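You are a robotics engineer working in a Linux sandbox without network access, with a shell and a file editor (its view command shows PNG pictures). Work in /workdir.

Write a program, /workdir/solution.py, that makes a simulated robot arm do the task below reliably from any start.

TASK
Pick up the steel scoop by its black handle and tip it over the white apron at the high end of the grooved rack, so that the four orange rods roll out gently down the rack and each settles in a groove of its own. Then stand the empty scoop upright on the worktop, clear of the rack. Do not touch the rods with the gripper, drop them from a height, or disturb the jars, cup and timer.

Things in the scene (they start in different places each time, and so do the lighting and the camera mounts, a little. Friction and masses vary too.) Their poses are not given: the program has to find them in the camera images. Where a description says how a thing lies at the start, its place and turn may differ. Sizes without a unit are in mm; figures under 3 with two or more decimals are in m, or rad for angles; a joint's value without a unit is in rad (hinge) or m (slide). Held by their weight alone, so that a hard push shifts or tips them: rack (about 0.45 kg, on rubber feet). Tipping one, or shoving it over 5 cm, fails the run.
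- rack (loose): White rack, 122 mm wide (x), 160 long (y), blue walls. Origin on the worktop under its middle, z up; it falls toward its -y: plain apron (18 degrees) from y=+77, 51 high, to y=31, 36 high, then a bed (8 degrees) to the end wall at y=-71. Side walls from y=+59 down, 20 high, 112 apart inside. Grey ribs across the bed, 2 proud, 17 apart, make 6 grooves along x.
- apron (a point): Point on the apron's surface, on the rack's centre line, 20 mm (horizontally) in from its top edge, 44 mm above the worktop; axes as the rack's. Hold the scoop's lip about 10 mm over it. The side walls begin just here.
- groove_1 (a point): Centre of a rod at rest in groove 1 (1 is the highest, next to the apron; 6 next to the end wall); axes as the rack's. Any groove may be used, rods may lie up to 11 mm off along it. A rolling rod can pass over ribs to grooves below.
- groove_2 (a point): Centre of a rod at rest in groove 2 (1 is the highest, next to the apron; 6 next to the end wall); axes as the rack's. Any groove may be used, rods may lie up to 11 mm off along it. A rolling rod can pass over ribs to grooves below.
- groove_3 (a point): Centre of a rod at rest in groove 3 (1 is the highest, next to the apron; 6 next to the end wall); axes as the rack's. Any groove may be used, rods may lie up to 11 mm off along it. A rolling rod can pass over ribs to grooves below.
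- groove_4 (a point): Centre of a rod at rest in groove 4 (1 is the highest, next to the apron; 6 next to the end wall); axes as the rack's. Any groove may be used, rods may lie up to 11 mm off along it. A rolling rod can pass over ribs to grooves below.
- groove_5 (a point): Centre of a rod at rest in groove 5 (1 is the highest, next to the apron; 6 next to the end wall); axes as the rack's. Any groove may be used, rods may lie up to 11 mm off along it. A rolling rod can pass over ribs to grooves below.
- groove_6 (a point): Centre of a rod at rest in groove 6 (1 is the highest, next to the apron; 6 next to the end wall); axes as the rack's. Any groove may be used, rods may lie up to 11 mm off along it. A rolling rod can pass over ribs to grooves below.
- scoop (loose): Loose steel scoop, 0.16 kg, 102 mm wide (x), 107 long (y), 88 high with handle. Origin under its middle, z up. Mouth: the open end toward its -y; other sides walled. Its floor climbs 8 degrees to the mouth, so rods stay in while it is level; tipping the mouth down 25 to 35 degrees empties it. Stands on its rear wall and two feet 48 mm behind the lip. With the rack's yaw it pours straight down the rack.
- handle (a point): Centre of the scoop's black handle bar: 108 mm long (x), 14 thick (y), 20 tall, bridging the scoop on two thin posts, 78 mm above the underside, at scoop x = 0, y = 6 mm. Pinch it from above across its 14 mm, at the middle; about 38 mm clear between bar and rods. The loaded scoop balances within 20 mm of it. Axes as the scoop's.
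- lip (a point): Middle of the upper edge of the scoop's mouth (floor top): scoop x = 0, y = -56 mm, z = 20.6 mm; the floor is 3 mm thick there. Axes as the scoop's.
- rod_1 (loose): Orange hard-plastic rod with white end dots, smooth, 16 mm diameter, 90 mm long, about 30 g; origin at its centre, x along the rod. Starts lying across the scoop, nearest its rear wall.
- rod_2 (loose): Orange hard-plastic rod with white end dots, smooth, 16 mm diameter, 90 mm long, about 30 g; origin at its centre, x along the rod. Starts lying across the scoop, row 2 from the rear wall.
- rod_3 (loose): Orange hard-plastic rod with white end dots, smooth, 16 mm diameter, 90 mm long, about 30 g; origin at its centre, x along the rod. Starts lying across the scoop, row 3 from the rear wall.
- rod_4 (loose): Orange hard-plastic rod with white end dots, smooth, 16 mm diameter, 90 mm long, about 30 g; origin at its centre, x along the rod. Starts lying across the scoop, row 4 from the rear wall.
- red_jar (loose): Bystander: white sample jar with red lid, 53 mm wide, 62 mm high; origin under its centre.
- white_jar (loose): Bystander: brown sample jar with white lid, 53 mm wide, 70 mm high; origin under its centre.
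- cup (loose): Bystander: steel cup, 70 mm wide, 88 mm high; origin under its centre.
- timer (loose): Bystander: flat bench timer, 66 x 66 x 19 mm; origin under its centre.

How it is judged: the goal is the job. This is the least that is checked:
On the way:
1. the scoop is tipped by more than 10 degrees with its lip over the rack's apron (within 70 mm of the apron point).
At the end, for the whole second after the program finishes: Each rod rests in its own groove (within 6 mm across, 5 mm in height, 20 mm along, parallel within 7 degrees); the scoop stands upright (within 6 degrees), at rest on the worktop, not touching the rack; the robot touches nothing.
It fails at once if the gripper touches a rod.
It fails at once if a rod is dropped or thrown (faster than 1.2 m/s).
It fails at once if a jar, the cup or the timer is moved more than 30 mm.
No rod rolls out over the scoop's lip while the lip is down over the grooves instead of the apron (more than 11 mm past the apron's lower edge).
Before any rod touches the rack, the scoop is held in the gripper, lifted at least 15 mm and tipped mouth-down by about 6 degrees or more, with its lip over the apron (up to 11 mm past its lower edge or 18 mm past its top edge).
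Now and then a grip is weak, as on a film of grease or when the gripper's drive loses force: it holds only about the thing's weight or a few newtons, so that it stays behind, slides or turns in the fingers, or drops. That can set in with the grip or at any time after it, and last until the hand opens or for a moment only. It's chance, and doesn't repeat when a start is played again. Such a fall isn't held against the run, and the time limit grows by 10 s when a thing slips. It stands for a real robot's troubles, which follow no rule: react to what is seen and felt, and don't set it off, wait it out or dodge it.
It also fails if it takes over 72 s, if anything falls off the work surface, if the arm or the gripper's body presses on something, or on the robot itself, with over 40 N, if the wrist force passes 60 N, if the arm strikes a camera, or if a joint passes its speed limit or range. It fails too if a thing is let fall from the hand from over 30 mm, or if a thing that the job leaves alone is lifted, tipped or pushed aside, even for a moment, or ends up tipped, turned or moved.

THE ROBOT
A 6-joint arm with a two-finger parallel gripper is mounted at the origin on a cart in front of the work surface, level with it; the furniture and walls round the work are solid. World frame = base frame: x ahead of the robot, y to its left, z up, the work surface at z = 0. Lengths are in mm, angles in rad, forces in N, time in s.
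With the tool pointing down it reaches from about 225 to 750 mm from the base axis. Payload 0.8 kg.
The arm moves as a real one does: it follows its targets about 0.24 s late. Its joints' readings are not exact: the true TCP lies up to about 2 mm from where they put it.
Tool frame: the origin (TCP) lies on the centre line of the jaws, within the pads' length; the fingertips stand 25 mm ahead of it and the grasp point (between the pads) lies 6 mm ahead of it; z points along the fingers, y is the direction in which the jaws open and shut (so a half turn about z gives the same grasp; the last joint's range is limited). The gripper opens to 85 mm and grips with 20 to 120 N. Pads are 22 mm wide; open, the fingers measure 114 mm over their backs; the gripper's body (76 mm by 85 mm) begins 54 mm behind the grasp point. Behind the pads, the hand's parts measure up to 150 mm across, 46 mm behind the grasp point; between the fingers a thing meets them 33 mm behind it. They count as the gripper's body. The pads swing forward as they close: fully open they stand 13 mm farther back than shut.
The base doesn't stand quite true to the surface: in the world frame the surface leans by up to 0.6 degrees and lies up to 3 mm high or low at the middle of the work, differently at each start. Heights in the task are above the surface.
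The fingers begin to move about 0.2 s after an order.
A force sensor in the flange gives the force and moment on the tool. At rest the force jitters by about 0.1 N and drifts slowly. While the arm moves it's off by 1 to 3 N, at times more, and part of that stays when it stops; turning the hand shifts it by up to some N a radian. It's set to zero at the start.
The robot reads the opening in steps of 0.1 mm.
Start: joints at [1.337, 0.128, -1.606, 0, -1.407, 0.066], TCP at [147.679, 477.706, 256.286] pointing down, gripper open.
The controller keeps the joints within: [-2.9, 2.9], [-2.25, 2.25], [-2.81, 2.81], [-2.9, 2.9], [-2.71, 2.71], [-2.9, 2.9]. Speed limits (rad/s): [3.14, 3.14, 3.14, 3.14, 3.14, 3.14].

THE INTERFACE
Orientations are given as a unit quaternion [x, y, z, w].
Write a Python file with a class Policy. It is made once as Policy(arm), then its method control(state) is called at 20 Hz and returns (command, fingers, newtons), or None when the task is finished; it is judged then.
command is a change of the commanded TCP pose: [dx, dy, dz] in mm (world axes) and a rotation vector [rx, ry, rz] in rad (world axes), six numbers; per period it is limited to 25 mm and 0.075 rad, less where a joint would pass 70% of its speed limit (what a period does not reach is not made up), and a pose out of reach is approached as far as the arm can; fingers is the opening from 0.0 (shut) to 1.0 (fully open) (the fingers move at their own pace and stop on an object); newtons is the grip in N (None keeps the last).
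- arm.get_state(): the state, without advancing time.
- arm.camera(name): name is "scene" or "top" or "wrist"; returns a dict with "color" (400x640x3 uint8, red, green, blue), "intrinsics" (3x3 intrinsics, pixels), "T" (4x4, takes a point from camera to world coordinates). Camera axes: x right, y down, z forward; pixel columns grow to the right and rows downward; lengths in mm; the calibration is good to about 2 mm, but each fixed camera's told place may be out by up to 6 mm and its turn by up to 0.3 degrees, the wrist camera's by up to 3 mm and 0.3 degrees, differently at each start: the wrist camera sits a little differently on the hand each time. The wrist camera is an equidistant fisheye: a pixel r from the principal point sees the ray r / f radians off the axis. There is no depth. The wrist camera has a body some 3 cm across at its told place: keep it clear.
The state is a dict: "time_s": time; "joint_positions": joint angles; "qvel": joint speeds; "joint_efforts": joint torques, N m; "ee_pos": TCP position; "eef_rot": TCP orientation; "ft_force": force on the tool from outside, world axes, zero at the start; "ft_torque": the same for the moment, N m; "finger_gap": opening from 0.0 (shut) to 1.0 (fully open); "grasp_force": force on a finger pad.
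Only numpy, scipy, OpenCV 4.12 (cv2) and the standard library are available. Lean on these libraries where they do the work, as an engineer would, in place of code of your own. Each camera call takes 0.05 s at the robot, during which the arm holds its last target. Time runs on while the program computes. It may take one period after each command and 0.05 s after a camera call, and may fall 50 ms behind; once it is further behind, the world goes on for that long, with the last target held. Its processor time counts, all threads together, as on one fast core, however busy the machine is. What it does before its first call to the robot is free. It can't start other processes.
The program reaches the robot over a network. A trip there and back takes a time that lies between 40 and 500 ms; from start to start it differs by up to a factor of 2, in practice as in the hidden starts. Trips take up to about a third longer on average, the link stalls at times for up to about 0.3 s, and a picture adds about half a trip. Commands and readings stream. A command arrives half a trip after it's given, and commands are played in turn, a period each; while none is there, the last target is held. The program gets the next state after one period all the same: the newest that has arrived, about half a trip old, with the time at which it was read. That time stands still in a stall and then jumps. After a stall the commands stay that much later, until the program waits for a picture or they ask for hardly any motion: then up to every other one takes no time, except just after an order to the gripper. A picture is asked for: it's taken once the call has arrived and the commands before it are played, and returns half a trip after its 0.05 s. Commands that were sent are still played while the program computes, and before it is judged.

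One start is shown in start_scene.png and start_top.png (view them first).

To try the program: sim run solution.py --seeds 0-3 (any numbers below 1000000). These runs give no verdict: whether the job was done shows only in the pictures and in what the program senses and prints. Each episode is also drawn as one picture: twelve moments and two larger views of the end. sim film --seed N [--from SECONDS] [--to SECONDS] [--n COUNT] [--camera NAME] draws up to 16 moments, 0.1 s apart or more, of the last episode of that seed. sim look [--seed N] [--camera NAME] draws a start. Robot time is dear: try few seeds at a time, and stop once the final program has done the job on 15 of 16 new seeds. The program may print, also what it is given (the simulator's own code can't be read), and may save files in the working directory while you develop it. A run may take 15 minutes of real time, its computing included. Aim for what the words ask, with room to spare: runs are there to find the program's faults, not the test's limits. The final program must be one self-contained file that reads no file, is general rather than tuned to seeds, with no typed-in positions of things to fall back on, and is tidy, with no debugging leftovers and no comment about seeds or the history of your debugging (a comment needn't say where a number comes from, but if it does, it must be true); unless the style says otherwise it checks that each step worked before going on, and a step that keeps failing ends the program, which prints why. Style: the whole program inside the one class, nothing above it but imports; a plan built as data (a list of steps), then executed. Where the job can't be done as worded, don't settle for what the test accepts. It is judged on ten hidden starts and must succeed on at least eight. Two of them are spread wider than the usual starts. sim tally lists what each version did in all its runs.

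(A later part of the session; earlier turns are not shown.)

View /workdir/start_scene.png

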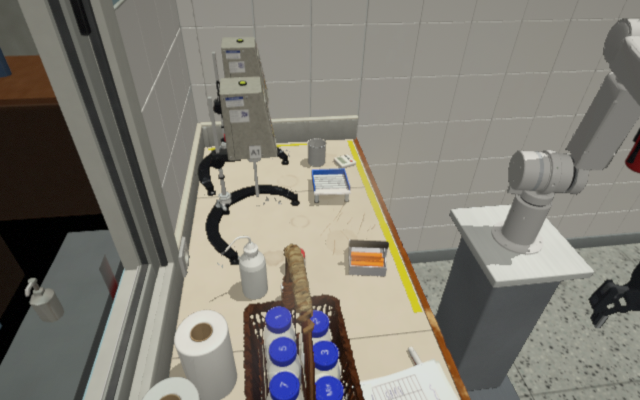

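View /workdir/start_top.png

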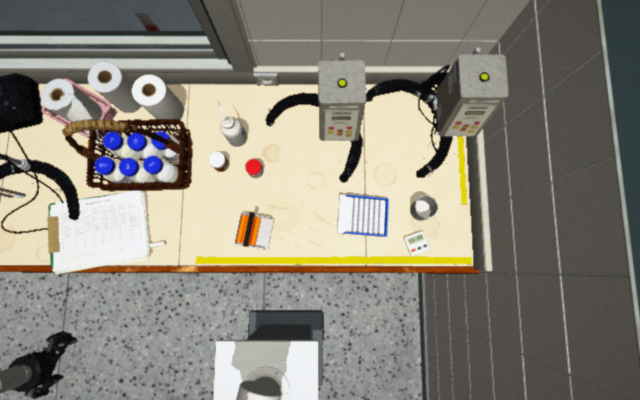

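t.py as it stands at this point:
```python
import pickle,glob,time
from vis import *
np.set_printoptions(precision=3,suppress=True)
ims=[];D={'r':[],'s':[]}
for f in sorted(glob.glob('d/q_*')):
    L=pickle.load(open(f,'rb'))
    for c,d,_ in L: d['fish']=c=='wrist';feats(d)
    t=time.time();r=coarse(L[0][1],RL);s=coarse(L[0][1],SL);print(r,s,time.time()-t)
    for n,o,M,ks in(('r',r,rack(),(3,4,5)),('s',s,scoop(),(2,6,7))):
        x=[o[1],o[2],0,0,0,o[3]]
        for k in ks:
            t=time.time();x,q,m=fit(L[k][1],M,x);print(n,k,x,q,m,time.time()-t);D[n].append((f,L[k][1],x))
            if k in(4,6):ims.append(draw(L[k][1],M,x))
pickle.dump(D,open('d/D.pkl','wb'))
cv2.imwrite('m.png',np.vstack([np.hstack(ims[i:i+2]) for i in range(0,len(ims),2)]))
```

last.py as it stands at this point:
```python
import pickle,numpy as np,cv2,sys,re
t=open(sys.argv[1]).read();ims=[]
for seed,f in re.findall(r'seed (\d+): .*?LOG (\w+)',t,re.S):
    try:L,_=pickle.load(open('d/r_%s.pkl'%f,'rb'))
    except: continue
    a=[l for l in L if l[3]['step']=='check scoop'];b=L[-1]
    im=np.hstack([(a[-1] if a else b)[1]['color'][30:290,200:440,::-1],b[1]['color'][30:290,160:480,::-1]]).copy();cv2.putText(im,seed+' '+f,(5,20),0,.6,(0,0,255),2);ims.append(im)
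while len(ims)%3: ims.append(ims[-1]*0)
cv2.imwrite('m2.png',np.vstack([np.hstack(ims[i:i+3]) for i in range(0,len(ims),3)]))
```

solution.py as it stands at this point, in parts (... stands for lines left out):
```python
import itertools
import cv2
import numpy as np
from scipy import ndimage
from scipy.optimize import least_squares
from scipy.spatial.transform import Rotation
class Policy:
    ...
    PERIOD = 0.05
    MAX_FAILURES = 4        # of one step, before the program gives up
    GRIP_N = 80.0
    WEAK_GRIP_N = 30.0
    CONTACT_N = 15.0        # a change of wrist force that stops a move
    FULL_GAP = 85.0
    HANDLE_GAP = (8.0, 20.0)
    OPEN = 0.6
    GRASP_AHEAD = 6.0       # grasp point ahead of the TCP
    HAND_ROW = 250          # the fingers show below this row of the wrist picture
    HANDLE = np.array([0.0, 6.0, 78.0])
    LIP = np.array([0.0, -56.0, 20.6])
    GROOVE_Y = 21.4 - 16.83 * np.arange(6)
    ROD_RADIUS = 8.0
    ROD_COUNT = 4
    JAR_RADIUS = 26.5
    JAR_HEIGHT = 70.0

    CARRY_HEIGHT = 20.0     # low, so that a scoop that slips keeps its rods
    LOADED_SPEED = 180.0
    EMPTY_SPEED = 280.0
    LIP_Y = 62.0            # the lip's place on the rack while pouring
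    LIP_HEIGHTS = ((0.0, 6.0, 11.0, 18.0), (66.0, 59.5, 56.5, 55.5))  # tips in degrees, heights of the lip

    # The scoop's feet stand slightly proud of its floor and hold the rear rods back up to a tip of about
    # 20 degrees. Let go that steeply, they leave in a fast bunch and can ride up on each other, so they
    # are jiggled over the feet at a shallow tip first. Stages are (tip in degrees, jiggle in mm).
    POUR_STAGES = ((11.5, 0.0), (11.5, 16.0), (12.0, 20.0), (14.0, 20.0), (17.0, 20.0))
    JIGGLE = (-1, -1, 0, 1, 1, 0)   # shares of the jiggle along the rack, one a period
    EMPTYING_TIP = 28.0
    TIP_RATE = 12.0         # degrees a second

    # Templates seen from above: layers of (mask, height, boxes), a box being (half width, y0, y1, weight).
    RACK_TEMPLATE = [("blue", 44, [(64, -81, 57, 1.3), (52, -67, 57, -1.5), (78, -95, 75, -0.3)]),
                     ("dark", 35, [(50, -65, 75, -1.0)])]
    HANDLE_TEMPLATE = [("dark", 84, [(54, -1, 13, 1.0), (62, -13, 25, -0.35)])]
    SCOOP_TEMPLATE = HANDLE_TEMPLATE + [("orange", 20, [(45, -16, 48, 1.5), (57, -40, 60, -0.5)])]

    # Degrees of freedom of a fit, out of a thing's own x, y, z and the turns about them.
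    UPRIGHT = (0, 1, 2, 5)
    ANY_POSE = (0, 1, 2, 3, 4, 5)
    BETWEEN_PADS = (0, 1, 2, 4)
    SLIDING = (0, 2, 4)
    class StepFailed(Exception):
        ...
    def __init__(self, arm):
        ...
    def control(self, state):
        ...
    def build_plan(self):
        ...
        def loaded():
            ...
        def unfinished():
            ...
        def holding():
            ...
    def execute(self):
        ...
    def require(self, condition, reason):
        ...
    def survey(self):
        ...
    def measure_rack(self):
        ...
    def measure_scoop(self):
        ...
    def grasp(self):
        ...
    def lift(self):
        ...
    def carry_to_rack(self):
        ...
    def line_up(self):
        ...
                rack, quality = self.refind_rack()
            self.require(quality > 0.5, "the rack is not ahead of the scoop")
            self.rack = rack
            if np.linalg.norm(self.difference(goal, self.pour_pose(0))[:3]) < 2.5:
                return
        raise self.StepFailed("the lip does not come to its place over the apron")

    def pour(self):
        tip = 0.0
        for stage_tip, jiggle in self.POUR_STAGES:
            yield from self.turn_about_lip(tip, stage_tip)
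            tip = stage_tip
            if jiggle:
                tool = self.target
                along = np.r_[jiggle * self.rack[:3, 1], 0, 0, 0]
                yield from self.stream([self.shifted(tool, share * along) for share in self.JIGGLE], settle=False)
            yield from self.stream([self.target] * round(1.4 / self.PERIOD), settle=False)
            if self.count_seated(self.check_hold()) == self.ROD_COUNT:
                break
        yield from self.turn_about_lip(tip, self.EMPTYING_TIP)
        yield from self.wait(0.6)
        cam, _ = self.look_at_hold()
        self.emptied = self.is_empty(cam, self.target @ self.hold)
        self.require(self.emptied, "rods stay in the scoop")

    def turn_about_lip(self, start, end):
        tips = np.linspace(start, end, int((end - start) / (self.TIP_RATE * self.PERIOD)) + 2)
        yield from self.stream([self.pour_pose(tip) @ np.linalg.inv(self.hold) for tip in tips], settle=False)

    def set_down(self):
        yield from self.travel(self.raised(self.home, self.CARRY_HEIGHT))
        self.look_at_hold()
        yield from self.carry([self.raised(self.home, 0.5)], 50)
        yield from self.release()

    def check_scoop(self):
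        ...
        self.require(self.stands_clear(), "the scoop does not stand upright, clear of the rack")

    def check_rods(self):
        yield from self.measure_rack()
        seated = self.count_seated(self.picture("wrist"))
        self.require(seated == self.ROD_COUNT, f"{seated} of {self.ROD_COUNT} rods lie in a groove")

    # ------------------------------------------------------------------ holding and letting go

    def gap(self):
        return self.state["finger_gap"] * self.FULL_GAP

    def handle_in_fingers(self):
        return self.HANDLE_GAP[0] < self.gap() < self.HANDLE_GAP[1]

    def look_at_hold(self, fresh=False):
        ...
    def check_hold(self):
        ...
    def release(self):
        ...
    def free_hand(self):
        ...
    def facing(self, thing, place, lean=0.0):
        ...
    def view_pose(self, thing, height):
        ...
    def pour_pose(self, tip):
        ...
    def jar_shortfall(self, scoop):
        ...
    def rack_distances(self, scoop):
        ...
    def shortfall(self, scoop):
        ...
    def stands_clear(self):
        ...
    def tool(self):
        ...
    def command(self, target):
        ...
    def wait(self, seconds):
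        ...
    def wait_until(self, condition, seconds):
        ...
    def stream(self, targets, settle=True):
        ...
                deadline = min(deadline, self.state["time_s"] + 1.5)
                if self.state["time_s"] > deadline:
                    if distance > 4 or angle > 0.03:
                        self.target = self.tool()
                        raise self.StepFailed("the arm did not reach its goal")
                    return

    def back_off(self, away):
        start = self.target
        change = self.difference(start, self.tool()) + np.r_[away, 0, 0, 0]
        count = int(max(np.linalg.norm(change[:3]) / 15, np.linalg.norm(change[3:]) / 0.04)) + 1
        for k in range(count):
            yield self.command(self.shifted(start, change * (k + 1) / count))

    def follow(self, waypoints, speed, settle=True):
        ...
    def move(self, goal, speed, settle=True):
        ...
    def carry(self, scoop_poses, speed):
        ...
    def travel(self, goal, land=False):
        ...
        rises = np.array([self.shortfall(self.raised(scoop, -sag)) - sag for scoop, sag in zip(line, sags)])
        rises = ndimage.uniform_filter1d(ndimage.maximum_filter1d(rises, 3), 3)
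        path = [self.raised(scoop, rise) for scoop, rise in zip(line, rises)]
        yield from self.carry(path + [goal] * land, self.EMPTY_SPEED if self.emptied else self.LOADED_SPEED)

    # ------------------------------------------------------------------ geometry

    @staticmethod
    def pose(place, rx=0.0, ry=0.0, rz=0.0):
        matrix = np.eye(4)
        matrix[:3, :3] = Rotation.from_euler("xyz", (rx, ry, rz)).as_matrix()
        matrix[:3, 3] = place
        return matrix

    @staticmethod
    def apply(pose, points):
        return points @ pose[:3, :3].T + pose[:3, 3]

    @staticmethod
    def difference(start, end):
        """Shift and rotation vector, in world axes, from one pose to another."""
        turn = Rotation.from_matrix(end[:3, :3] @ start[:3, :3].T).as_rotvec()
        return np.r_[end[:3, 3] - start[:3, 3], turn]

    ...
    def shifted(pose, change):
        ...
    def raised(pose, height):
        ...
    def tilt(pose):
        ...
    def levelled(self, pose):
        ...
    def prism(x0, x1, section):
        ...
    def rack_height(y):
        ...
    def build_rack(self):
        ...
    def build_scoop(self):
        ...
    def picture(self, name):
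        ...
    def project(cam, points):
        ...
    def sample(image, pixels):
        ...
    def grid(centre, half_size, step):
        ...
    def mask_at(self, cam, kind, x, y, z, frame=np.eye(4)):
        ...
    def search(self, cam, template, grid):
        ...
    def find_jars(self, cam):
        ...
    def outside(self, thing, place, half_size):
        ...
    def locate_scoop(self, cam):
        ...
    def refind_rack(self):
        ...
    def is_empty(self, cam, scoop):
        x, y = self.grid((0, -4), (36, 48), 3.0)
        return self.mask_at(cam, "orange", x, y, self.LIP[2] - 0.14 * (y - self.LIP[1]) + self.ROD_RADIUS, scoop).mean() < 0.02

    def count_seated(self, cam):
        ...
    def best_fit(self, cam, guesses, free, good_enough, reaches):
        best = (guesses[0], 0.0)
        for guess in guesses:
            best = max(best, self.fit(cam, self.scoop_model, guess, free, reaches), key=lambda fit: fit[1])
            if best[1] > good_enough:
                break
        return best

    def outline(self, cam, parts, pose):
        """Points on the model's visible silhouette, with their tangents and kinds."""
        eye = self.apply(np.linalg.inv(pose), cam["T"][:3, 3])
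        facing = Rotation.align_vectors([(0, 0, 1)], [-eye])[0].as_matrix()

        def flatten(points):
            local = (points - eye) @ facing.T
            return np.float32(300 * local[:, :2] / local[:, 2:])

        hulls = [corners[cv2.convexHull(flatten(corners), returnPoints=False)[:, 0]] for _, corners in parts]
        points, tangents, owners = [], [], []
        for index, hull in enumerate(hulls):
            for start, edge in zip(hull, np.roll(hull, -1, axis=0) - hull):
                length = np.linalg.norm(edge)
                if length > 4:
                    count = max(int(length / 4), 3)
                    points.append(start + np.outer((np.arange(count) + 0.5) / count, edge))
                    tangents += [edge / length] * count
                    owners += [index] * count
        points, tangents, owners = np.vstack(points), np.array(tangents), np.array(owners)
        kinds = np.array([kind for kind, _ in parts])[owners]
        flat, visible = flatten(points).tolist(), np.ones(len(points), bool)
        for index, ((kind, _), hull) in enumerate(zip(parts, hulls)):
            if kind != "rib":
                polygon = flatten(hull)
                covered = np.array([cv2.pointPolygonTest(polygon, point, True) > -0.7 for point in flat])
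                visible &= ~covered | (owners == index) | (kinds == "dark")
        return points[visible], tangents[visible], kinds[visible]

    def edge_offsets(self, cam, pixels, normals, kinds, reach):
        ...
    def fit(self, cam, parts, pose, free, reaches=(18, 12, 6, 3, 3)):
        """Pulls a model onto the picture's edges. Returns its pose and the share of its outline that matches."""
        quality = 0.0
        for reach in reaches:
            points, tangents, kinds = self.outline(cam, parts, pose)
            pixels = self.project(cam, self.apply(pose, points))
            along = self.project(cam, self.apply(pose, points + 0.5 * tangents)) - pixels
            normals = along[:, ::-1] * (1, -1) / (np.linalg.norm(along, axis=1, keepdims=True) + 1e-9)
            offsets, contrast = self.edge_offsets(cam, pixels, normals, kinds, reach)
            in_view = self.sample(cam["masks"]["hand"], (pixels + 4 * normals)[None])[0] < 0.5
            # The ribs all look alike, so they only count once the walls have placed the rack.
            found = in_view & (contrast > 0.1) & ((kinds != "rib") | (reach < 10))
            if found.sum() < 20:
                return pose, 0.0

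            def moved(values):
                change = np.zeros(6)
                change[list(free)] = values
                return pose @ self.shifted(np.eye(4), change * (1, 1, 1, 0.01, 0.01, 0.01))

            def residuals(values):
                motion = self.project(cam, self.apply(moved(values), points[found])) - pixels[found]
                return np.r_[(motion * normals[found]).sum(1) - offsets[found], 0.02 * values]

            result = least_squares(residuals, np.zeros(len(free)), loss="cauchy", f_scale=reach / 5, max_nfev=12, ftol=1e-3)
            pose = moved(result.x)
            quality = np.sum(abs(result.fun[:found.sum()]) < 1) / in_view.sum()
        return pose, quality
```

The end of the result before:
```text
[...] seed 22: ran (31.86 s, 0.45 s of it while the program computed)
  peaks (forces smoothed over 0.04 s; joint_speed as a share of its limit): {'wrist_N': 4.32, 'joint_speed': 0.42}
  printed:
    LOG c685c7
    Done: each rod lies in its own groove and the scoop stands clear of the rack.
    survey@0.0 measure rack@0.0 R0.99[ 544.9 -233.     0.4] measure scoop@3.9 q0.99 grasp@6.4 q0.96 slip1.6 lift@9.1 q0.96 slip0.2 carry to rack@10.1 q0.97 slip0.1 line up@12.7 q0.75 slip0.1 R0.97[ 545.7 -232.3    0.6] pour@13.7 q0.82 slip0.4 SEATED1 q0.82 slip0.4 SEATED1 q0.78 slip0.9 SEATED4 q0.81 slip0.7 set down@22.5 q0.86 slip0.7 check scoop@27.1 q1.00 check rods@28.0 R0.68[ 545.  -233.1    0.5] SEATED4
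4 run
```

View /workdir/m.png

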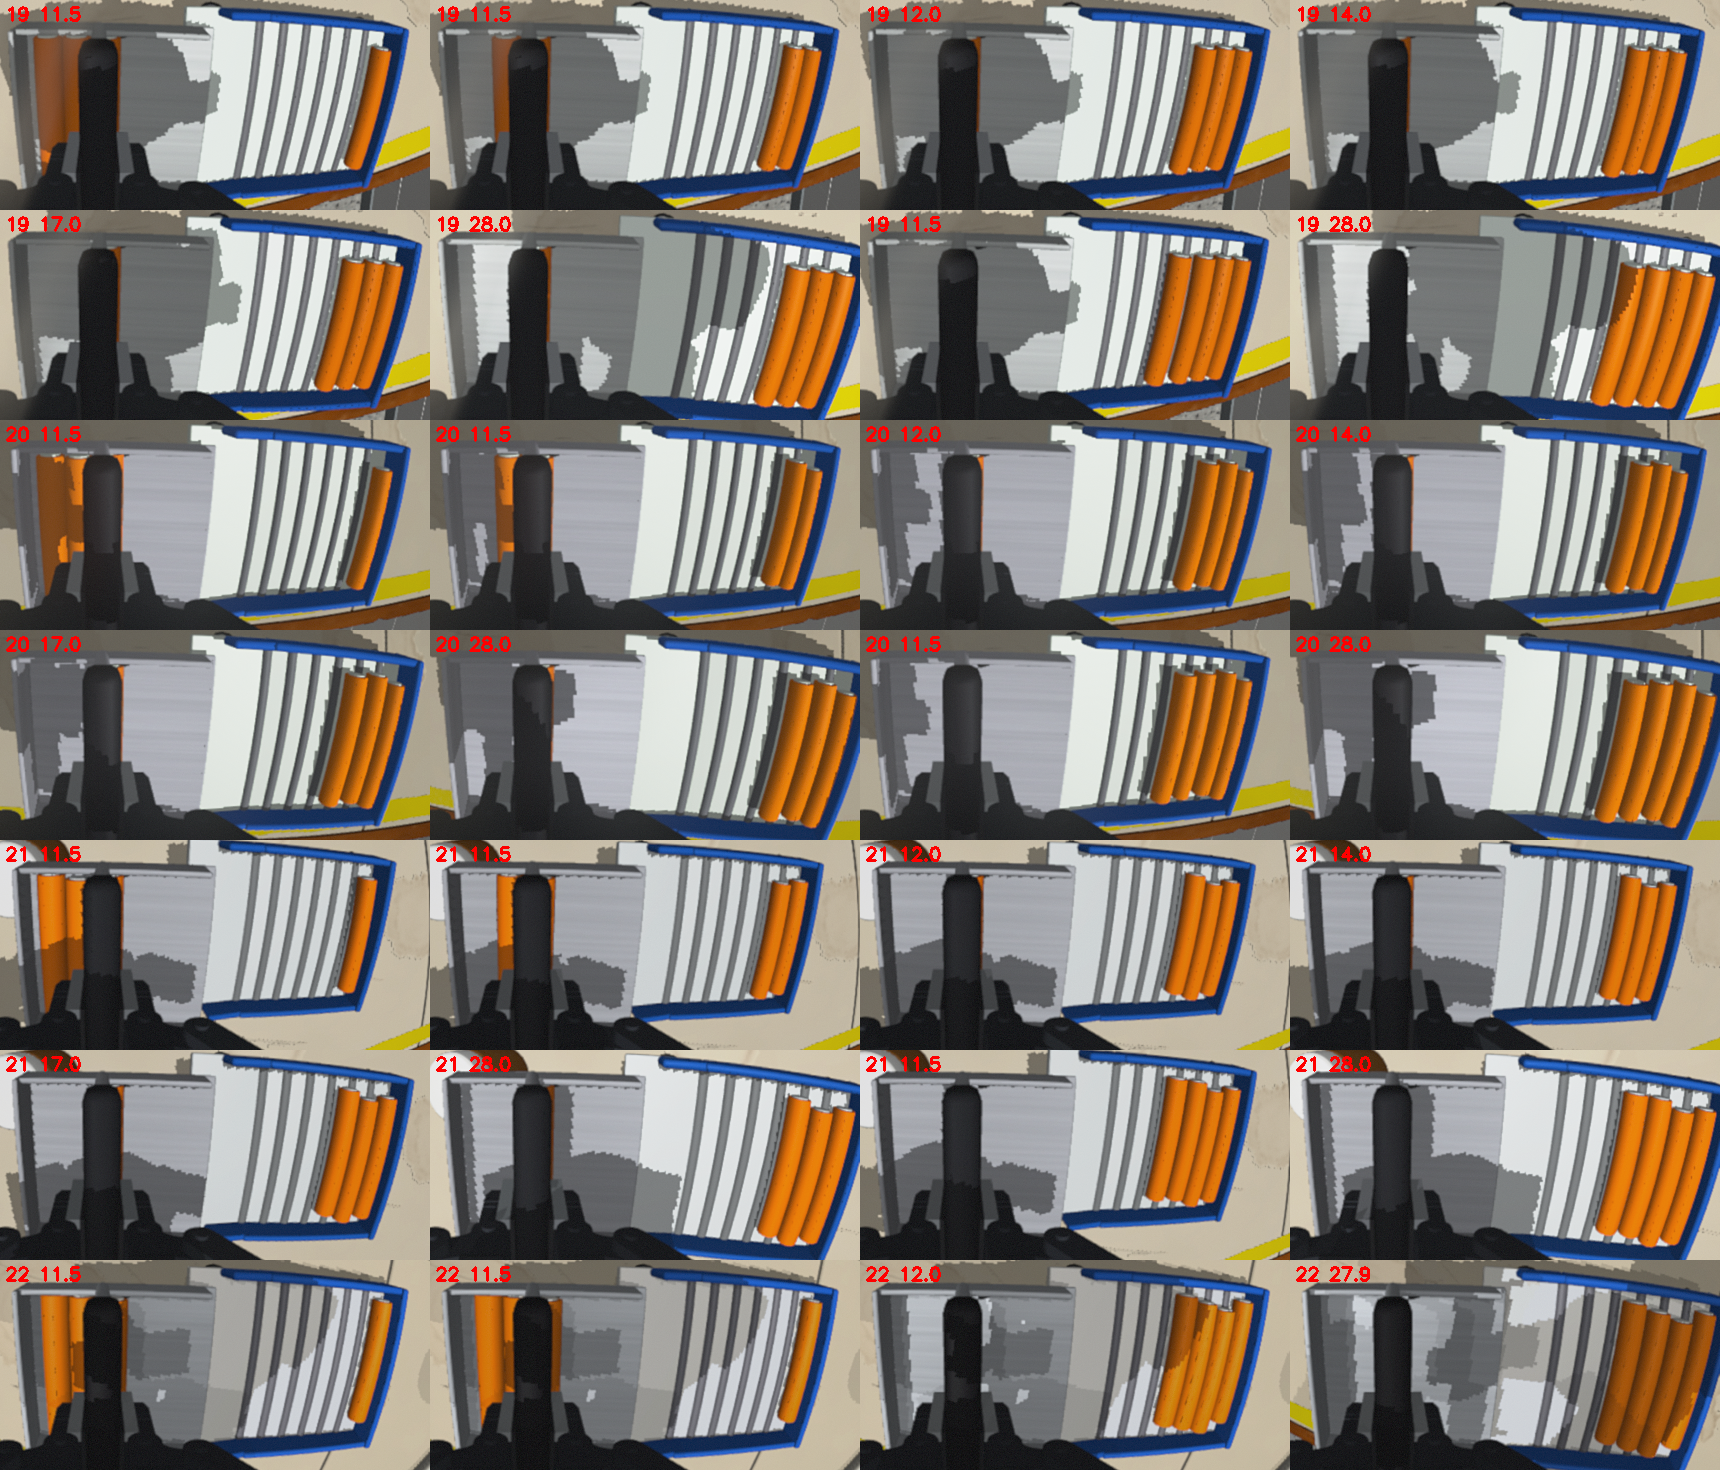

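```bash
cd /workdir; cat > t.py <<'E'
import pickle,numpy as np,cv2,sys
from solution import Policy
np.set_printoptions(precision=1,suppress=True)
class A:
    def camera(s,n): return s.c
a=A();P=Policy(a);ims=[]
for f in sys.argv[1:]:
    L,_=pickle.load(open('d/r_%s.pkl'%f,'rb'));ref=None
    for n,c,st,e in L:
        if e['hold'] is None or n!='wrist':continue
        a.c=c;cam=P.picture('wrist');tool=c['T']@np.linalg.inv(e['mount'])
        if e['step']=='grasp': ref=np.linalg.inv(tool)@P.fit(cam,P.scoop_model,tool@e['hold'],P.BETWEEN_PADS,(8,5,3,3))[0];continue
        o=[]
        for rs in((8,5,3,3),(3,3)):
            s,q=P.fit(cam,P.scoop_model,tool@ref,P.SLIDING,rs);d=P.difference(np.eye(4),np.linalg.inv(tool@ref)@s);o+=[d[[0,2]],'%.1f q%.2f'%(np.degrees(d[4]),q)]
        print(f,e['step'],*o)
        if e['step']=='line up' or (f=='04b548' and e['step']=='lift'):
            im=cv2.resize(c['color'][110:400,190:460,::-1],None,fx=2.3,fy=2.3,interpolation=cv2.INTER_CUBIC)
            for p in P.project(cam,P.apply(tool@ref,P.outline(cam,P.scoop_model,tool@ref)[0])): cv2.circle(im,tuple(((p-(190,110)+.5)*2.3).astype(int)),1,(0,255,0),-1)
            ims.append(im)
ims=ims[:6]
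while len(ims)%3: ims.append(ims[-1]*0)
cv2.imwrite('m.png',np.vstack([np.hstack(ims[i:i+3]) for i in range(0,len(ims),3)]))
E
python3 t.py 116081 04b548 6c6957
```

View /workdir/m.png

```text
116081 lift [ 0.1 -0.1] -0.1 q0.93 [ 0.1 -0.1] -0.1 q0.93
116081 carry to rack [ 0.5 -0.1] -0.3 q0.73 [ 0.4 -0.1] -0.3 q0.73
116081 line up [ 3.  -0.1] -2.1 q0.55 [ 2.9 -0.1] -2.0 q0.55
116081 pour [ 0.9 -1.3] -0.8 q0.55 [ 0.9 -1.3] -0.8 q0.55
116081 pour [ 0.7 -1.5] -0.6 q0.51 [ 1.  -1.5] -0.8 q0.51
116081 pour [ 0.9 -1.5] -0.7 q0.53 [ 1.4 -1.4] -1.0 q0.54
116081 pour [ 0.6 -1.4] -0.5 q0.54 [ 1.2 -1.4] -0.9 q0.54
116081 pour [ 1.3 -1.4] -1.0 q0.54 [ 1.5 -1.4] -1.1 q0.54
116081 pour [ 1.5 -1.5] -1.1 q0.54 [ 1.3 -1.5] -1.0 q0.54
116081 set down [ 0.1 -0.6] -0.1 q0.91 [ 0.1 -0.6] -0.0 q0.91
116081 lift [ 0.1 -0.1] -0.1 q0.93 [ 0.1 -0.1] -0.1 q0.93
116081 carry to rack [ 0.3 -0.1] -0.2 q0.74 [ 0.3 -0.1] -0.2 q0.74
116081 line up [ 3.3 -0. ] -2.2 q0.53 [ 3.3 -0. ] -2.3 q0.53
116081 pour [ 0.8 -0.5] -0.6 q0.57 [ 1.1 -0.7] -0.8 q0.55
116081 pour [ 1.  -0.8] -0.7 q0.53 [ 0.9 -0.8] -0.7 q0.54
116081 set down [0. 0.] 0.0 q0.91 [0. 0.] 0.0 q0.92
04b548 lift [ 1.6 -4.1] -0.2 q0.93 [ 1.6 -4.1] -0.2 q0.94
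04b548 lift [ 1.6 -4.1] -0.2 q0.93 [ 1.6 -4.1] -0.2 q0.93
04b548 lift [-0.1  0.3] 0.1 q0.91 [-0.1  0.3] 0.1 q0.90
04b548 carry to rack [-0.1 -0. ] 0.1 q0.68 [-0.1 -0. ] 0.1 q0.68
04b548 line up [-0.1 -0.3] 0.1 q0.58 [-0.1 -0.3] 0.1 q0.58
04b548 pour [-0.5 -0.2] 0.4 q0.50 [-0.5 -0.2] 0.4 q0.50
04b548 set down [-0.2 -0. ] 0.3 q0.92 [-0.2 -0. ] 0.3 q0.91
6c6957 lift [ 0.1 -0.2] -0.1 q0.92 [ 0.1 -0.2] -0.1 q0.91
6c6957 carry to rack [0.2 0.1] -0.1 q0.90 [0.2 0.1] -0.1 q0.88
6c6957 line up [0.2 0. ] -0.1 q0.62 [0.2 0. ] -0.1 q0.62
6c6957 line up [ 0.1 -0.2] -0.1 q0.89 [ 0.1 -0.2] -0.1 q0.89
6c6957 lift [ -0.8 -23.3] -0.1 q0.91 [ -0.5 -23.2] -0.5 q0.82
6c6957 lift [ 0.  -0.1] -0.0 q0.90 [ 0.1 -0.1] -0.1 q0.91
6c6957 carry to rack [-0.2 -2.9] 0.1 q0.91 [-0.1 -2.9] 0.1 q0.91
6c6957 line up [-0.1 -3.5] -0.0 q0.64 [-0.1 -3.5] -0.0 q0.65
6c6957 pour [-0.3 -4.4] 0.2 q0.68 [-0.4 -4.4] 0.2 q0.68
6c6957 set down [-0.3 -3.6] 0.3 q0.93 [-0.3 -3.6] 0.3 q0.93
```

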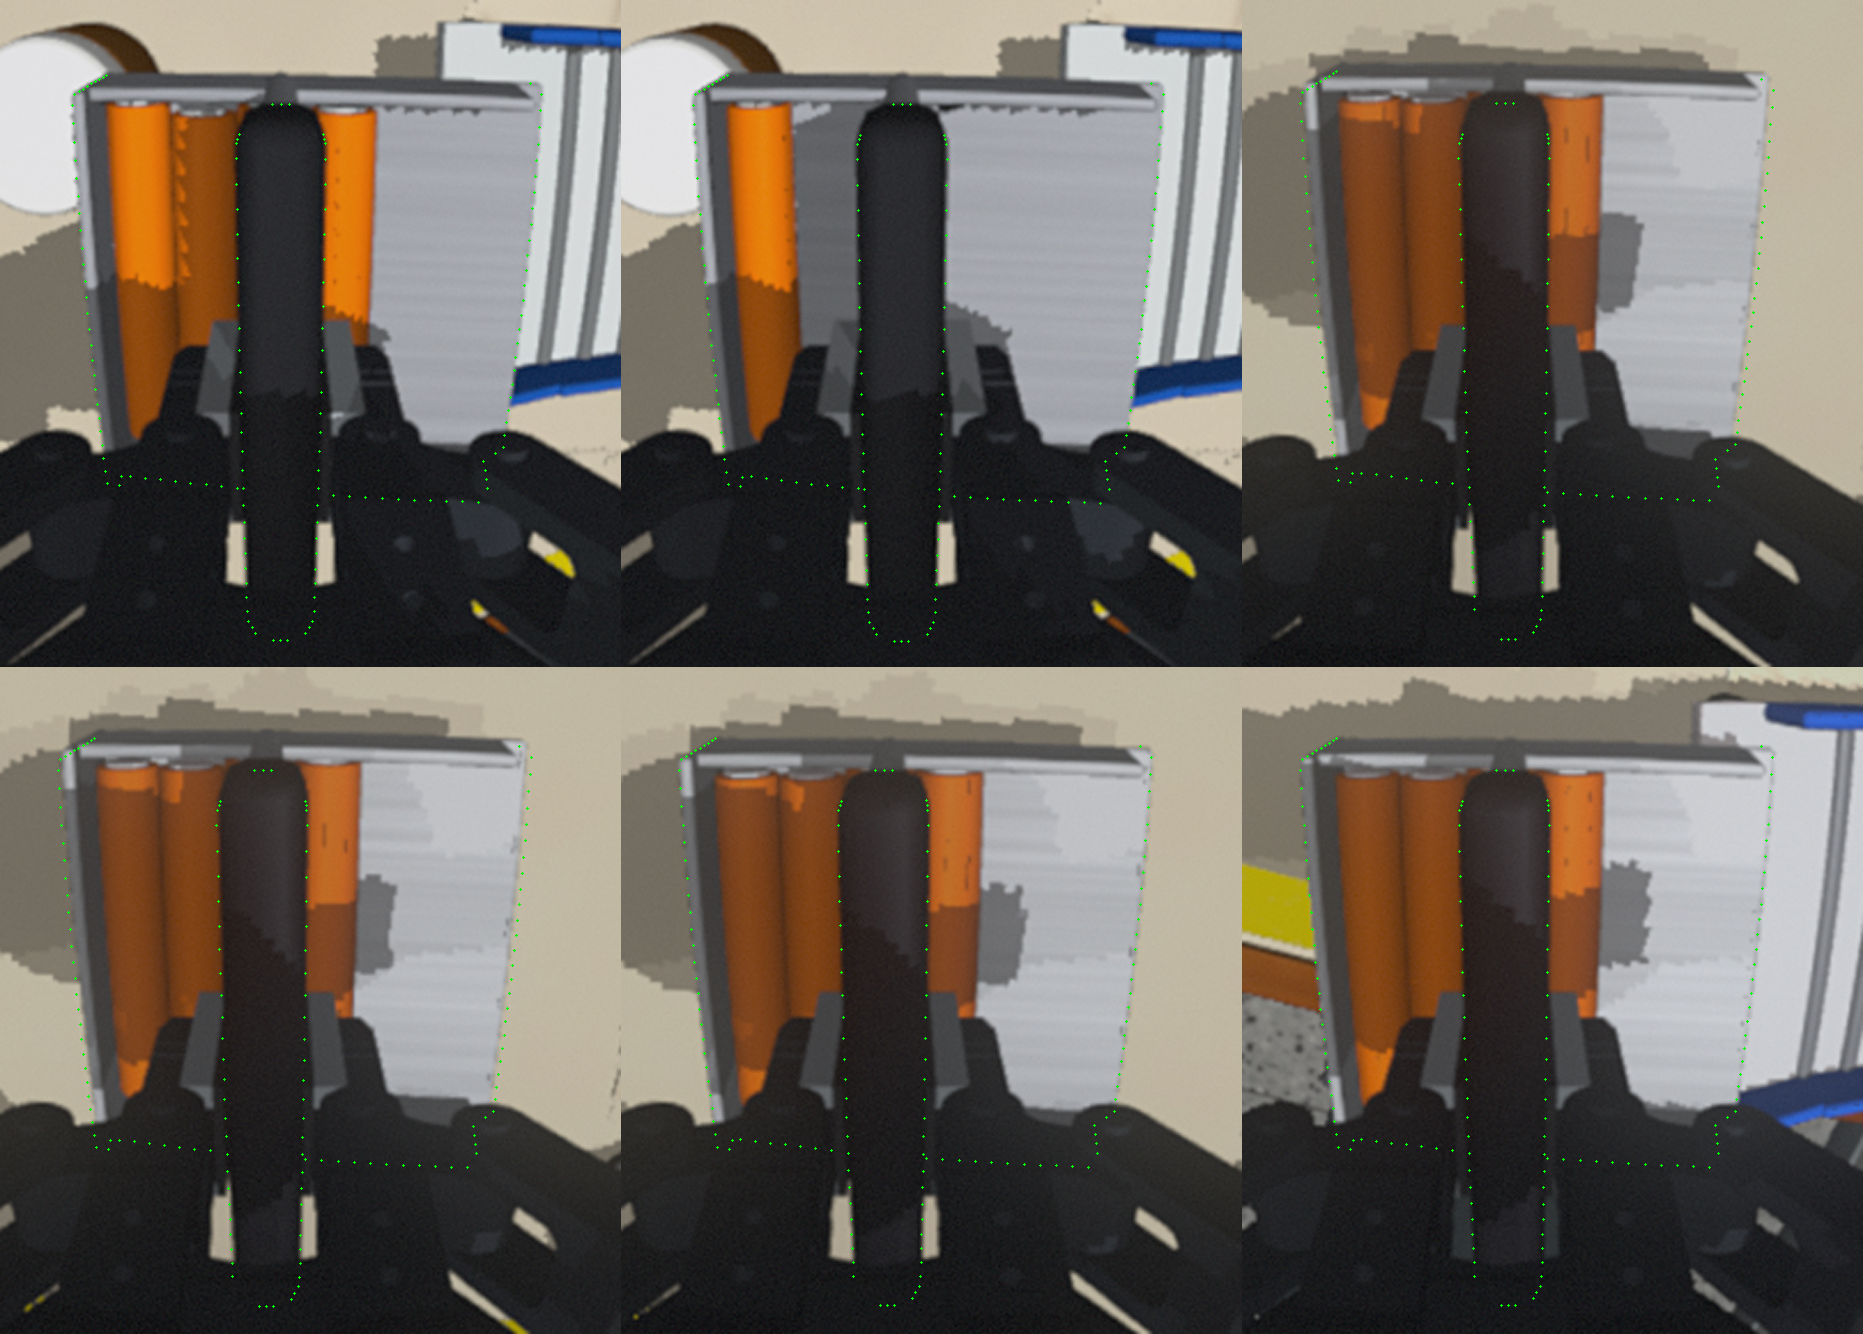

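```bash
cd /workdir; python3 - <<'E'
s=open('solution.py').read()
def rep(a,b):
    global s
    assert s.count(a)==1,a
    s=s.replace(a,b)
def between(a,b,c):
    global s
    i=s.index(a);j=s.index(b,i);s=s[:i]+c+s[j:]
between("    # The scoop's feet","\n    # Templates",'''    # The scoop's feet stand slightly proud of its floor and hold the rear rods back. Freed by a steep tip,
    # they leave in a fast bunch and can ride up on each other. So the tip stays shallow if it can: rods that
    # lean on each other are jiggled over the feet, and a lone one is rocked back to take a run at them.
    POUR_TIPS = (12.0, 13.5, 17.0, 25.0, 33.0)  # degrees, one a round until the scoop is empty
    REST_TIP = 3.0
    TIP_RATE = 14.0                 # degrees a second
    JIGGLES = (16.0, 19.0, 22.0)    # commanded stroke along the rack; the arm smooths it to less
    JIGGLE_SHAPE = (-1, -1, 0, 1, 1, 0)
    ROLLING_TIME = 1.4
''')
between("    def pour(self):","    def set_down",'''    def pour(self):
        start = 0.0
        for tip in self.POUR_TIPS:
            yield from self.turn_about_lip(start, tip)
            seated = yield from self.watch_rods()
            for stroke in self.JIGGLES:
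                if self.ROD_COUNT - seated < 2:
                    break
                yield from self.jiggle(stroke)
                seated = yield from self.watch_rods()
            # The handle can hide a rod while the scoop is tipped; nearly level, it rolls back into view.
            start = self.REST_TIP
            yield from self.turn_about_lip(tip, start)
            if seated < self.ROD_COUNT:
                yield from self.dwell(0.8)
            cam, _ = self.look_at_hold()
            self.emptied = self.is_empty(cam, self.target @ self.hold)
            if self.emptied:
                return
        raise self.StepFailed("rods stay in the scoop")

''')
rep('''    # ------------------------------------------------------------------ holding and letting go
''','''    # ------------------------------------------------------------------ pouring

    def turn_about_lip(self, start, end):
        tips = np.linspace(start, end, int(abs(end - start) / (self.TIP_RATE * self.PERIOD)) + 2)
        yield from self.stream([self.pour_pose(tip) @ np.linalg.inv(self.hold) for tip in tips], settle=False)

    def jiggle(self, stroke):
        along = np.r_[stroke * self.rack[:3, 1], 0, 0, 0]
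        yield from self.stream([self.shifted(self.target, share * along) for share in self.JIGGLE_SHAPE], settle=False)

    def watch_rods(self):
        """Lets the rods roll, then counts those in a groove."""
        yield from self.dwell(self.ROLLING_TIME)
        return self.count_seated(self.check_hold())

    # ------------------------------------------------------------------ holding and letting go
''')
rep('''    def back_off(''','''    def dwell(self, seconds):
        yield from self.stream([self.target] * round(seconds / self.PERIOD), settle=False)

    def back_off(''')
between("        flat, visible = flatten","        for index, ((kind, _), hull)",'''        flat = flatten(points)
        beside = (flat + 0.7 * self.outward(flatten(points + tangents) - flat)).tolist()
        visible = np.ones(len(points), bool)
''')
rep("cv2.pointPolygonTest(polygon, point, True) > -0.7 for point in flat]","cv2.pointPolygonTest(polygon, point, False) > 0 for point in beside]")
rep('''            along = self.project(cam, self.apply(pose, points + 0.5 * tangents)) - pixels
            normals = along[:, ::-1] * (1, -1) / (np.linalg.norm(along, axis=1, keepdims=True) + 1e-9)
''','''            normals = self.outward(self.project(cam, self.apply(pose, points + tangents)) - pixels)
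''')
rep('''    def outline(self''','''    @staticmethod
    def outward(tangents):
        return tangents[:, ::-1] * (1, -1) / (np.linalg.norm(tangents, axis=1, keepdims=True) + 1e-9)

    def outline(self''')
rep("self.ROD_RADIUS, scoop).mean() < 0.02","self.ROD_RADIUS, scoop).mean() < 0.01")
open('solution.py','w').write(s)
E
python3 t.py 116081 04b548 6c6957 | cut -c1-60 | paste - -;  cat solution.py devtail.py > dev.py; sim run dev.py --seeds 23-30 > o.txt; grep -v drawn o.txt; python3 last.py o.txt
```

View /workdir/m2.png

```text
116081 lift [ 0.  -0.1] -0.0 q0.95 [ 0.  -0.1] -0.0 q0.95	116081 carry to rack [ 0.1 -0.2] -0.0 q0.78 [ 0.1 -0.1] -0.0
116081 line up [ 0.  -0.4] -0.1 q0.61 [ 0.  -0.5] -0.1 q0.61	116081 pour [ 0.2 -1.4] -0.3 q0.62 [ 0.2 -1.4] -0.3 q0.62
116081 pour [ 0.2 -1.7] -0.2 q0.61 [ 0.2 -1.7] -0.2 q0.61	116081 pour [ 0.2 -1.7] -0.2 q0.63 [ 0.2 -1.7] -0.2 q0.63
116081 pour [ 0.2 -1.6] -0.1 q0.63 [ 0.2 -1.6] -0.2 q0.63	116081 pour [ 0.2 -1.6] -0.2 q0.62 [ 0.2 -1.6] -0.2 q0.62
116081 pour [ 0.2 -1.7] -0.2 q0.62 [ 0.2 -1.7] -0.2 q0.62	116081 set down [ 0.2 -0.6] -0.1 q0.93 [ 0.2 -0.6] -0.1 q0.9
116081 lift [ 0. -0.] -0.0 q0.95 [ 0. -0.] -0.0 q0.95	116081 carry to rack [ 0.  -0.1] 0.1 q0.76 [ 0.  -0.1] 0.1 q
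116081 line up [ 0.  -0.4] -0.0 q0.62 [ 0.  -0.4] -0.0 q0.62	116081 pour [ 0.1 -0.9] -0.1 q0.64 [ 0.1 -0.9] -0.1 q0.64
116081 pour [ 0.1 -0.9] -0.1 q0.61 [ 0.1 -0.9] -0.1 q0.61	116081 set down [ 0.1 -0. ] 0.0 q0.94 [ 0.1 -0. ] 0.0 q0.95
04b548 lift [ 1.7 -4. ] -0.2 q0.95 [ 1.6 -4.1] -0.2 q0.95	04b548 lift [ 1.6 -4.1] -0.2 q0.95 [ 1.6 -4.1] -0.2 q0.95
04b548 lift [0.  0.3] 0.0 q0.93 [0.  0.3] 0.0 q0.93	04b548 carry to rack [-0.  0.] 0.0 q0.75 [-0.  0.] 0.0 q0.74
04b548 line up [-0. -0.] 0.1 q0.66 [-0.  -0.1] 0.1 q0.66	04b548 pour [-0.1 -0. ] 0.2 q0.64 [-0.1  0. ] 0.2 q0.64
04b548 set down [-0.  0.] 0.1 q0.93 [-0.  0.] 0.1 q0.93	6c6957 lift [ 0.1 -0.1] -0.0 q0.89 [ 0.  -0.1] -0.0 q0.89
6c6957 carry to rack [0.2 0.3] -0.1 q0.92 [0.2 0.3] -0.1 q0.	6c6957 line up [0.3 0.3] -0.1 q0.69 [0.3 0.4] -0.1 q0.69
6c6957 line up [ 0.1 -0.1] -0.1 q0.87 [ 0.1 -0.1] -0.0 q0.89	6c6957 lift [ -0.6 -23.4] -0.0 q0.91 [ -0.1 -19.6] -0.4 q0.5
6c6957 lift [-0.  -0.1] 0.0 q0.90 [-0.  -0.1] 0.0 q0.90	6c6957 carry to rack [ 0.  -2.7] 0.0 q0.93 [-0.  -2.7] 0.1 q
6c6957 line up [-0.  -3.2] 0.1 q0.71 [-0.  -3.1] 0.1 q0.71	6c6957 pour [-0.1 -4.4] 0.1 q0.76 [-0.1 -4.4] 0.1 q0.77
6c6957 set down [-0.2 -3.4] 0.2 q0.94 [-0.1 -3.5] 0.2 q0.94	
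seed 23: ran (34.29 s, 0.38 s of it while the program computed)
  peaks (forces smoothed over 0.04 s; joint_speed as a share of its limit): {'wrist_N': 6.04, 'joint_speed': 0.39}
  printed:
    LOG 4b3e51
    Done: each rod lies in its own groove and the scoop stands clear of the rack.
    survey@0.0 measure rack@0.0 R0.92[ 490.8 -235.4    7.2] measure scoop@4.0 q1.00 grasp@6.3 q0.97 slip1.3 lift@8.9 q0.96 slip0.1 carry to rack@9.9 q0.95 slip2.9 line up@12.4 q0.93 slip0.1 R0.95[ 491.7 -235.1    7.9] pour@13.8 q0.92 slip0.3 SEATED1 q0.92 slip0.5 SEATED2 q0.94 slip0.6 SEATED3 q0.94 slip0.7 q0.94 slip0.8 SEATED4 q0.93 slip0.7 set down@25.1 q0.95 slip0.5 check scoop@29.5 q1.00 check rods@30.4 R0.63[ 490.7 -235.5    7.5] SEATED4
seed 24: ran (31.1 s, 0.33 s of it while the program computed)
  peaks (forces smoothed over 0.04 s; joint_speed as a share of its limit): {'wrist_N': 6.45, 'joint_speed': 0.38}
  printed:
    LOG 654240
    Done: each rod lies in its own groove and the scoop stands clear of the rack.
    survey@0.0 measure rack@0.0 R0.95[ 535.9 -200.1    1. ] measure scoop@3.6 q0.99 grasp@5.5 q0.88 slip2.6 lift@7.9 q0.88 slip0.5 carry to rack@8.8 q0.88 slip0.7 line up@10.8 q0.66 slip0.2 R0.94[ 536.  -200.8   -0.9] pour@11.8 q0.64 slip1.4 SEATED1 q0.63 slip1.4 SEATED2 q0.64 slip1.7 SEATED3 q0.68 slip1.5 q0.64 slip1.8 SEATED4 q0.64 slip1.8 set down@22.9 q0.78 slip1.1 check scoop@26.7 q0.99 check rods@27.6 R0.60[ 535.8 -200.2    1.3] SEATED4
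seed 25: ran (32.82 s, 0.18 s of it while the program computed)
  peaks (forces smoothed over 0.04 s; joint_speed as a share of its limit): {'wrist_N': 6.83, 'joint_speed': 0.39}
  printed:
    LOG 096034
    Done: each rod lies in its own groove and the scoop stands clear of the rack.
    survey@0.0 measure rack@0.0 R1.00[ 469.  -217.7    4. ] measure scoop@3.9 q0.98 grasp@6.3 q0.95 slip1.2 lift@8.8 q0.93 slip0.1 carry to rack@9.8 q0.96 slip0.1 line up@12.7 q0.74 slip0.3 R0.96[ 469.9 -217.7    3.7] pour@13.8 q0.74 slip0.4 SEATED1 q0.76 slip0.8 SEATED3 q0.75 slip0.7 q0.76 slip0.9 SEATED4 q0.76 slip0.9 set down@23.2 q0.93 slip0.9 check scoop@28.0 q0.99 check rods@28.9 R0.67[ 469.  -217.9    4.3] SEATED4
seed 26: ran (35.59 s, 0.46 s of it while the program computed)
  peaks (forces smoothed over 0.04 s; joint_speed as a share of its limit): {'wrist_N': 7.74, 'joint_speed': 0.51}
  printed:
    LOG 57a20c
    Done: each rod lies in its own groove and the scoop stands clear of the rack.
    survey@0.0 measure rack@0.0 R0.99[ 555.4 -264.1    0.8] measure scoop@3.9 q0.98 grasp@6.6 q0.95 slip0.5 lift@9.2 q0.93 slip0.2 carry to rack@10.2 q0.97 slip0.6 line up@12.7 q0.91 slip0.4 R0.97[ 555.6 -263.3    1.2] pour@13.8 q0.88 slip0.6 SEATED1 q0.87 slip0.9 SEATED2 q0.86 slip1.2 SEATED3 q0.83 slip1.4 q0.84 slip1.3 SEATED4 q0.88 slip1.5 set down@25.2 q0.90 slip1.3 check scoop@30.1 q0.96 check rods@31.3 R0.67[ 555.4 -264.1    1.2] SEATED4
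seed 27: ran (53.33 s, 0.46 s of it while the program computed)
  peaks (forces smoothed over 0.04 s; joint_speed as a share of its limit): {'wrist_N': 8.75, 'joint_speed': 0.51}
  printed:
    LOG 7f7ce4
    15.6 s: 'pour' failed: the scoop slipped 6 mm in the fingers
    Done: each rod lies in its own groove and the scoop stands clear of the rack.
    survey@0.0 measure rack@0.0 R0.99[ 479.6 -226.2    1.4] measure scoop@3.9 q1.00 grasp@6.2 q0.80 slip2.3 lift@8.7 q0.79 slip0.2 carry to rack@9.6 q0.64 slip3.6 line up@12.0 q0.61 slip1.3 R0.96[ 479.9 -226.1    1.6] pour@13.1 q0.60 slip6.1 q0.66 slip5.5 measure scoop@22.4 q1.00 grasp@23.3 q0.80 slip2.4 lift@25.8 q0.79 slip0.1 carry to rack@26.7 q0.76 slip0.4 line up@29.0 q0.64 slip1.0 R0.88[ 479.9 -226.1    1.7] pour@30.1 q0.74 slip0.5 SEATED1 q0.74 slip0.5 SEATED1 q0.60 slip2.4 SEATED2 q0.63 slip0.2 SEATED3 q0.63 slip0.4 q0.63 slip0.3 SEATED4 q0.65 slip0.4 set down@43.2 q0.67 slip0.2 check scoop@48.6 q1.00 check rods@49.5 R0.65[ 479.6 -226.3    1.9] SEATED4
seed 28: ran (30.82 s, 0.21 s of it while the program computed)
  peaks (forces smoothed over 0.04 s; joint_speed as a share of its limit): {'wrist_N': 4.81, 'joint_speed': 0.37}
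  printed:
    LOG 7a45a7
    Done: each rod lies in its own groove and the scoop stands clear of the rack.
    survey@0.0 measure rack@0.0 R1.00[ 551.9 -120.4    3.8] measure scoop@3.4 q0.98 grasp@5.3 q0.95 slip1.3 lift@7.8 q0.93 slip0.2 carry to rack@8.7 q0.96 slip0.5 line up@10.4 q0.73 slip0.5 R0.98[ 552.2 -120.2    3.2] pour@11.5 q0.75 slip0.9 SEATED1 q0.75 slip1.0 SEATED2 q0.76 slip1.1 SEATED3 q0.76 slip1.1 q0.75 slip1.2 SEATED4 q0.74 slip1.2 set down@22.7 q0.94 slip0.6 check scoop@26.4 q0.97 check rods@27.4 R0.63[ 552.  -120.5    4.1] SEATED4
seed 29: ran (26.46 s, 0.41 s of it while the program computed)
  peaks (forces smoothed over 0.04 s; joint_speed as a share of its limit): {'wrist_N': 7.17, 'joint_speed': 0.41}
  printed:
    LOG 4c75ba
    Done: each rod lies in its own groove and the scoop stands clear of the rack.
    survey@0.0 measure rack@0.0 R0.99[560.6 -78.3   3.5] measure scoop@3.7 q0.98 grasp@5.3 q0.96 slip1.3 lift@7.7 q0.95 slip0.2 carry to rack@8.7 q0.96 slip0.2 line up@10.4 q0.95 slip0.3 R0.98[562.1 -78.    3.9] pour@11.4 q0.93 slip1.1 SEATED1 q0.80 slip1.5 SEATED2 q0.96 slip1.6 SEATED4 q0.94 slip1.3 set down@18.4 q0.93 slip1.1 check scoop@22.1 q0.93 check rods@23.1 R0.66[560.5 -78.3   3.4] SEATED4
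seed 30: ran (32.94 s, 0.23 s of it while the program computed)
  peaks (forces smoothed over 0.04 s; joint_speed as a share of its limit): {'wrist_N': 6.65, 'joint_speed': 0.48}
  printed:
    LOG 756d54
    Done: each rod lies in its own groove and the scoop stands clear of the rack.
    survey@0.0 measure rack@0.0 R0.99[ 515.4 -261.4   -0. ] measure scoop@3.9 q1.00 grasp@6.4 q0.92 slip1.3 lift@8.8 q0.93 slip0.0 carry to rack@9.8 q0.94 slip0.5 line up@12.9 q0.71 slip1.0 R0.97[ 515.9 -261.2   -0.6] pour@14.0 q0.72 slip0.5 SEATED1 q0.72 slip0.6 SEATED3 q0.73 slip0.4 q0.72 slip0.9 SEATED4 q0.73 slip0.6 set down@23.3 q0.94 slip0.7 check scoop@28.0 q0.98 check rods@29.0 R0.64[ 515.5 -261.7    0.1] SEATED4
8 run
```

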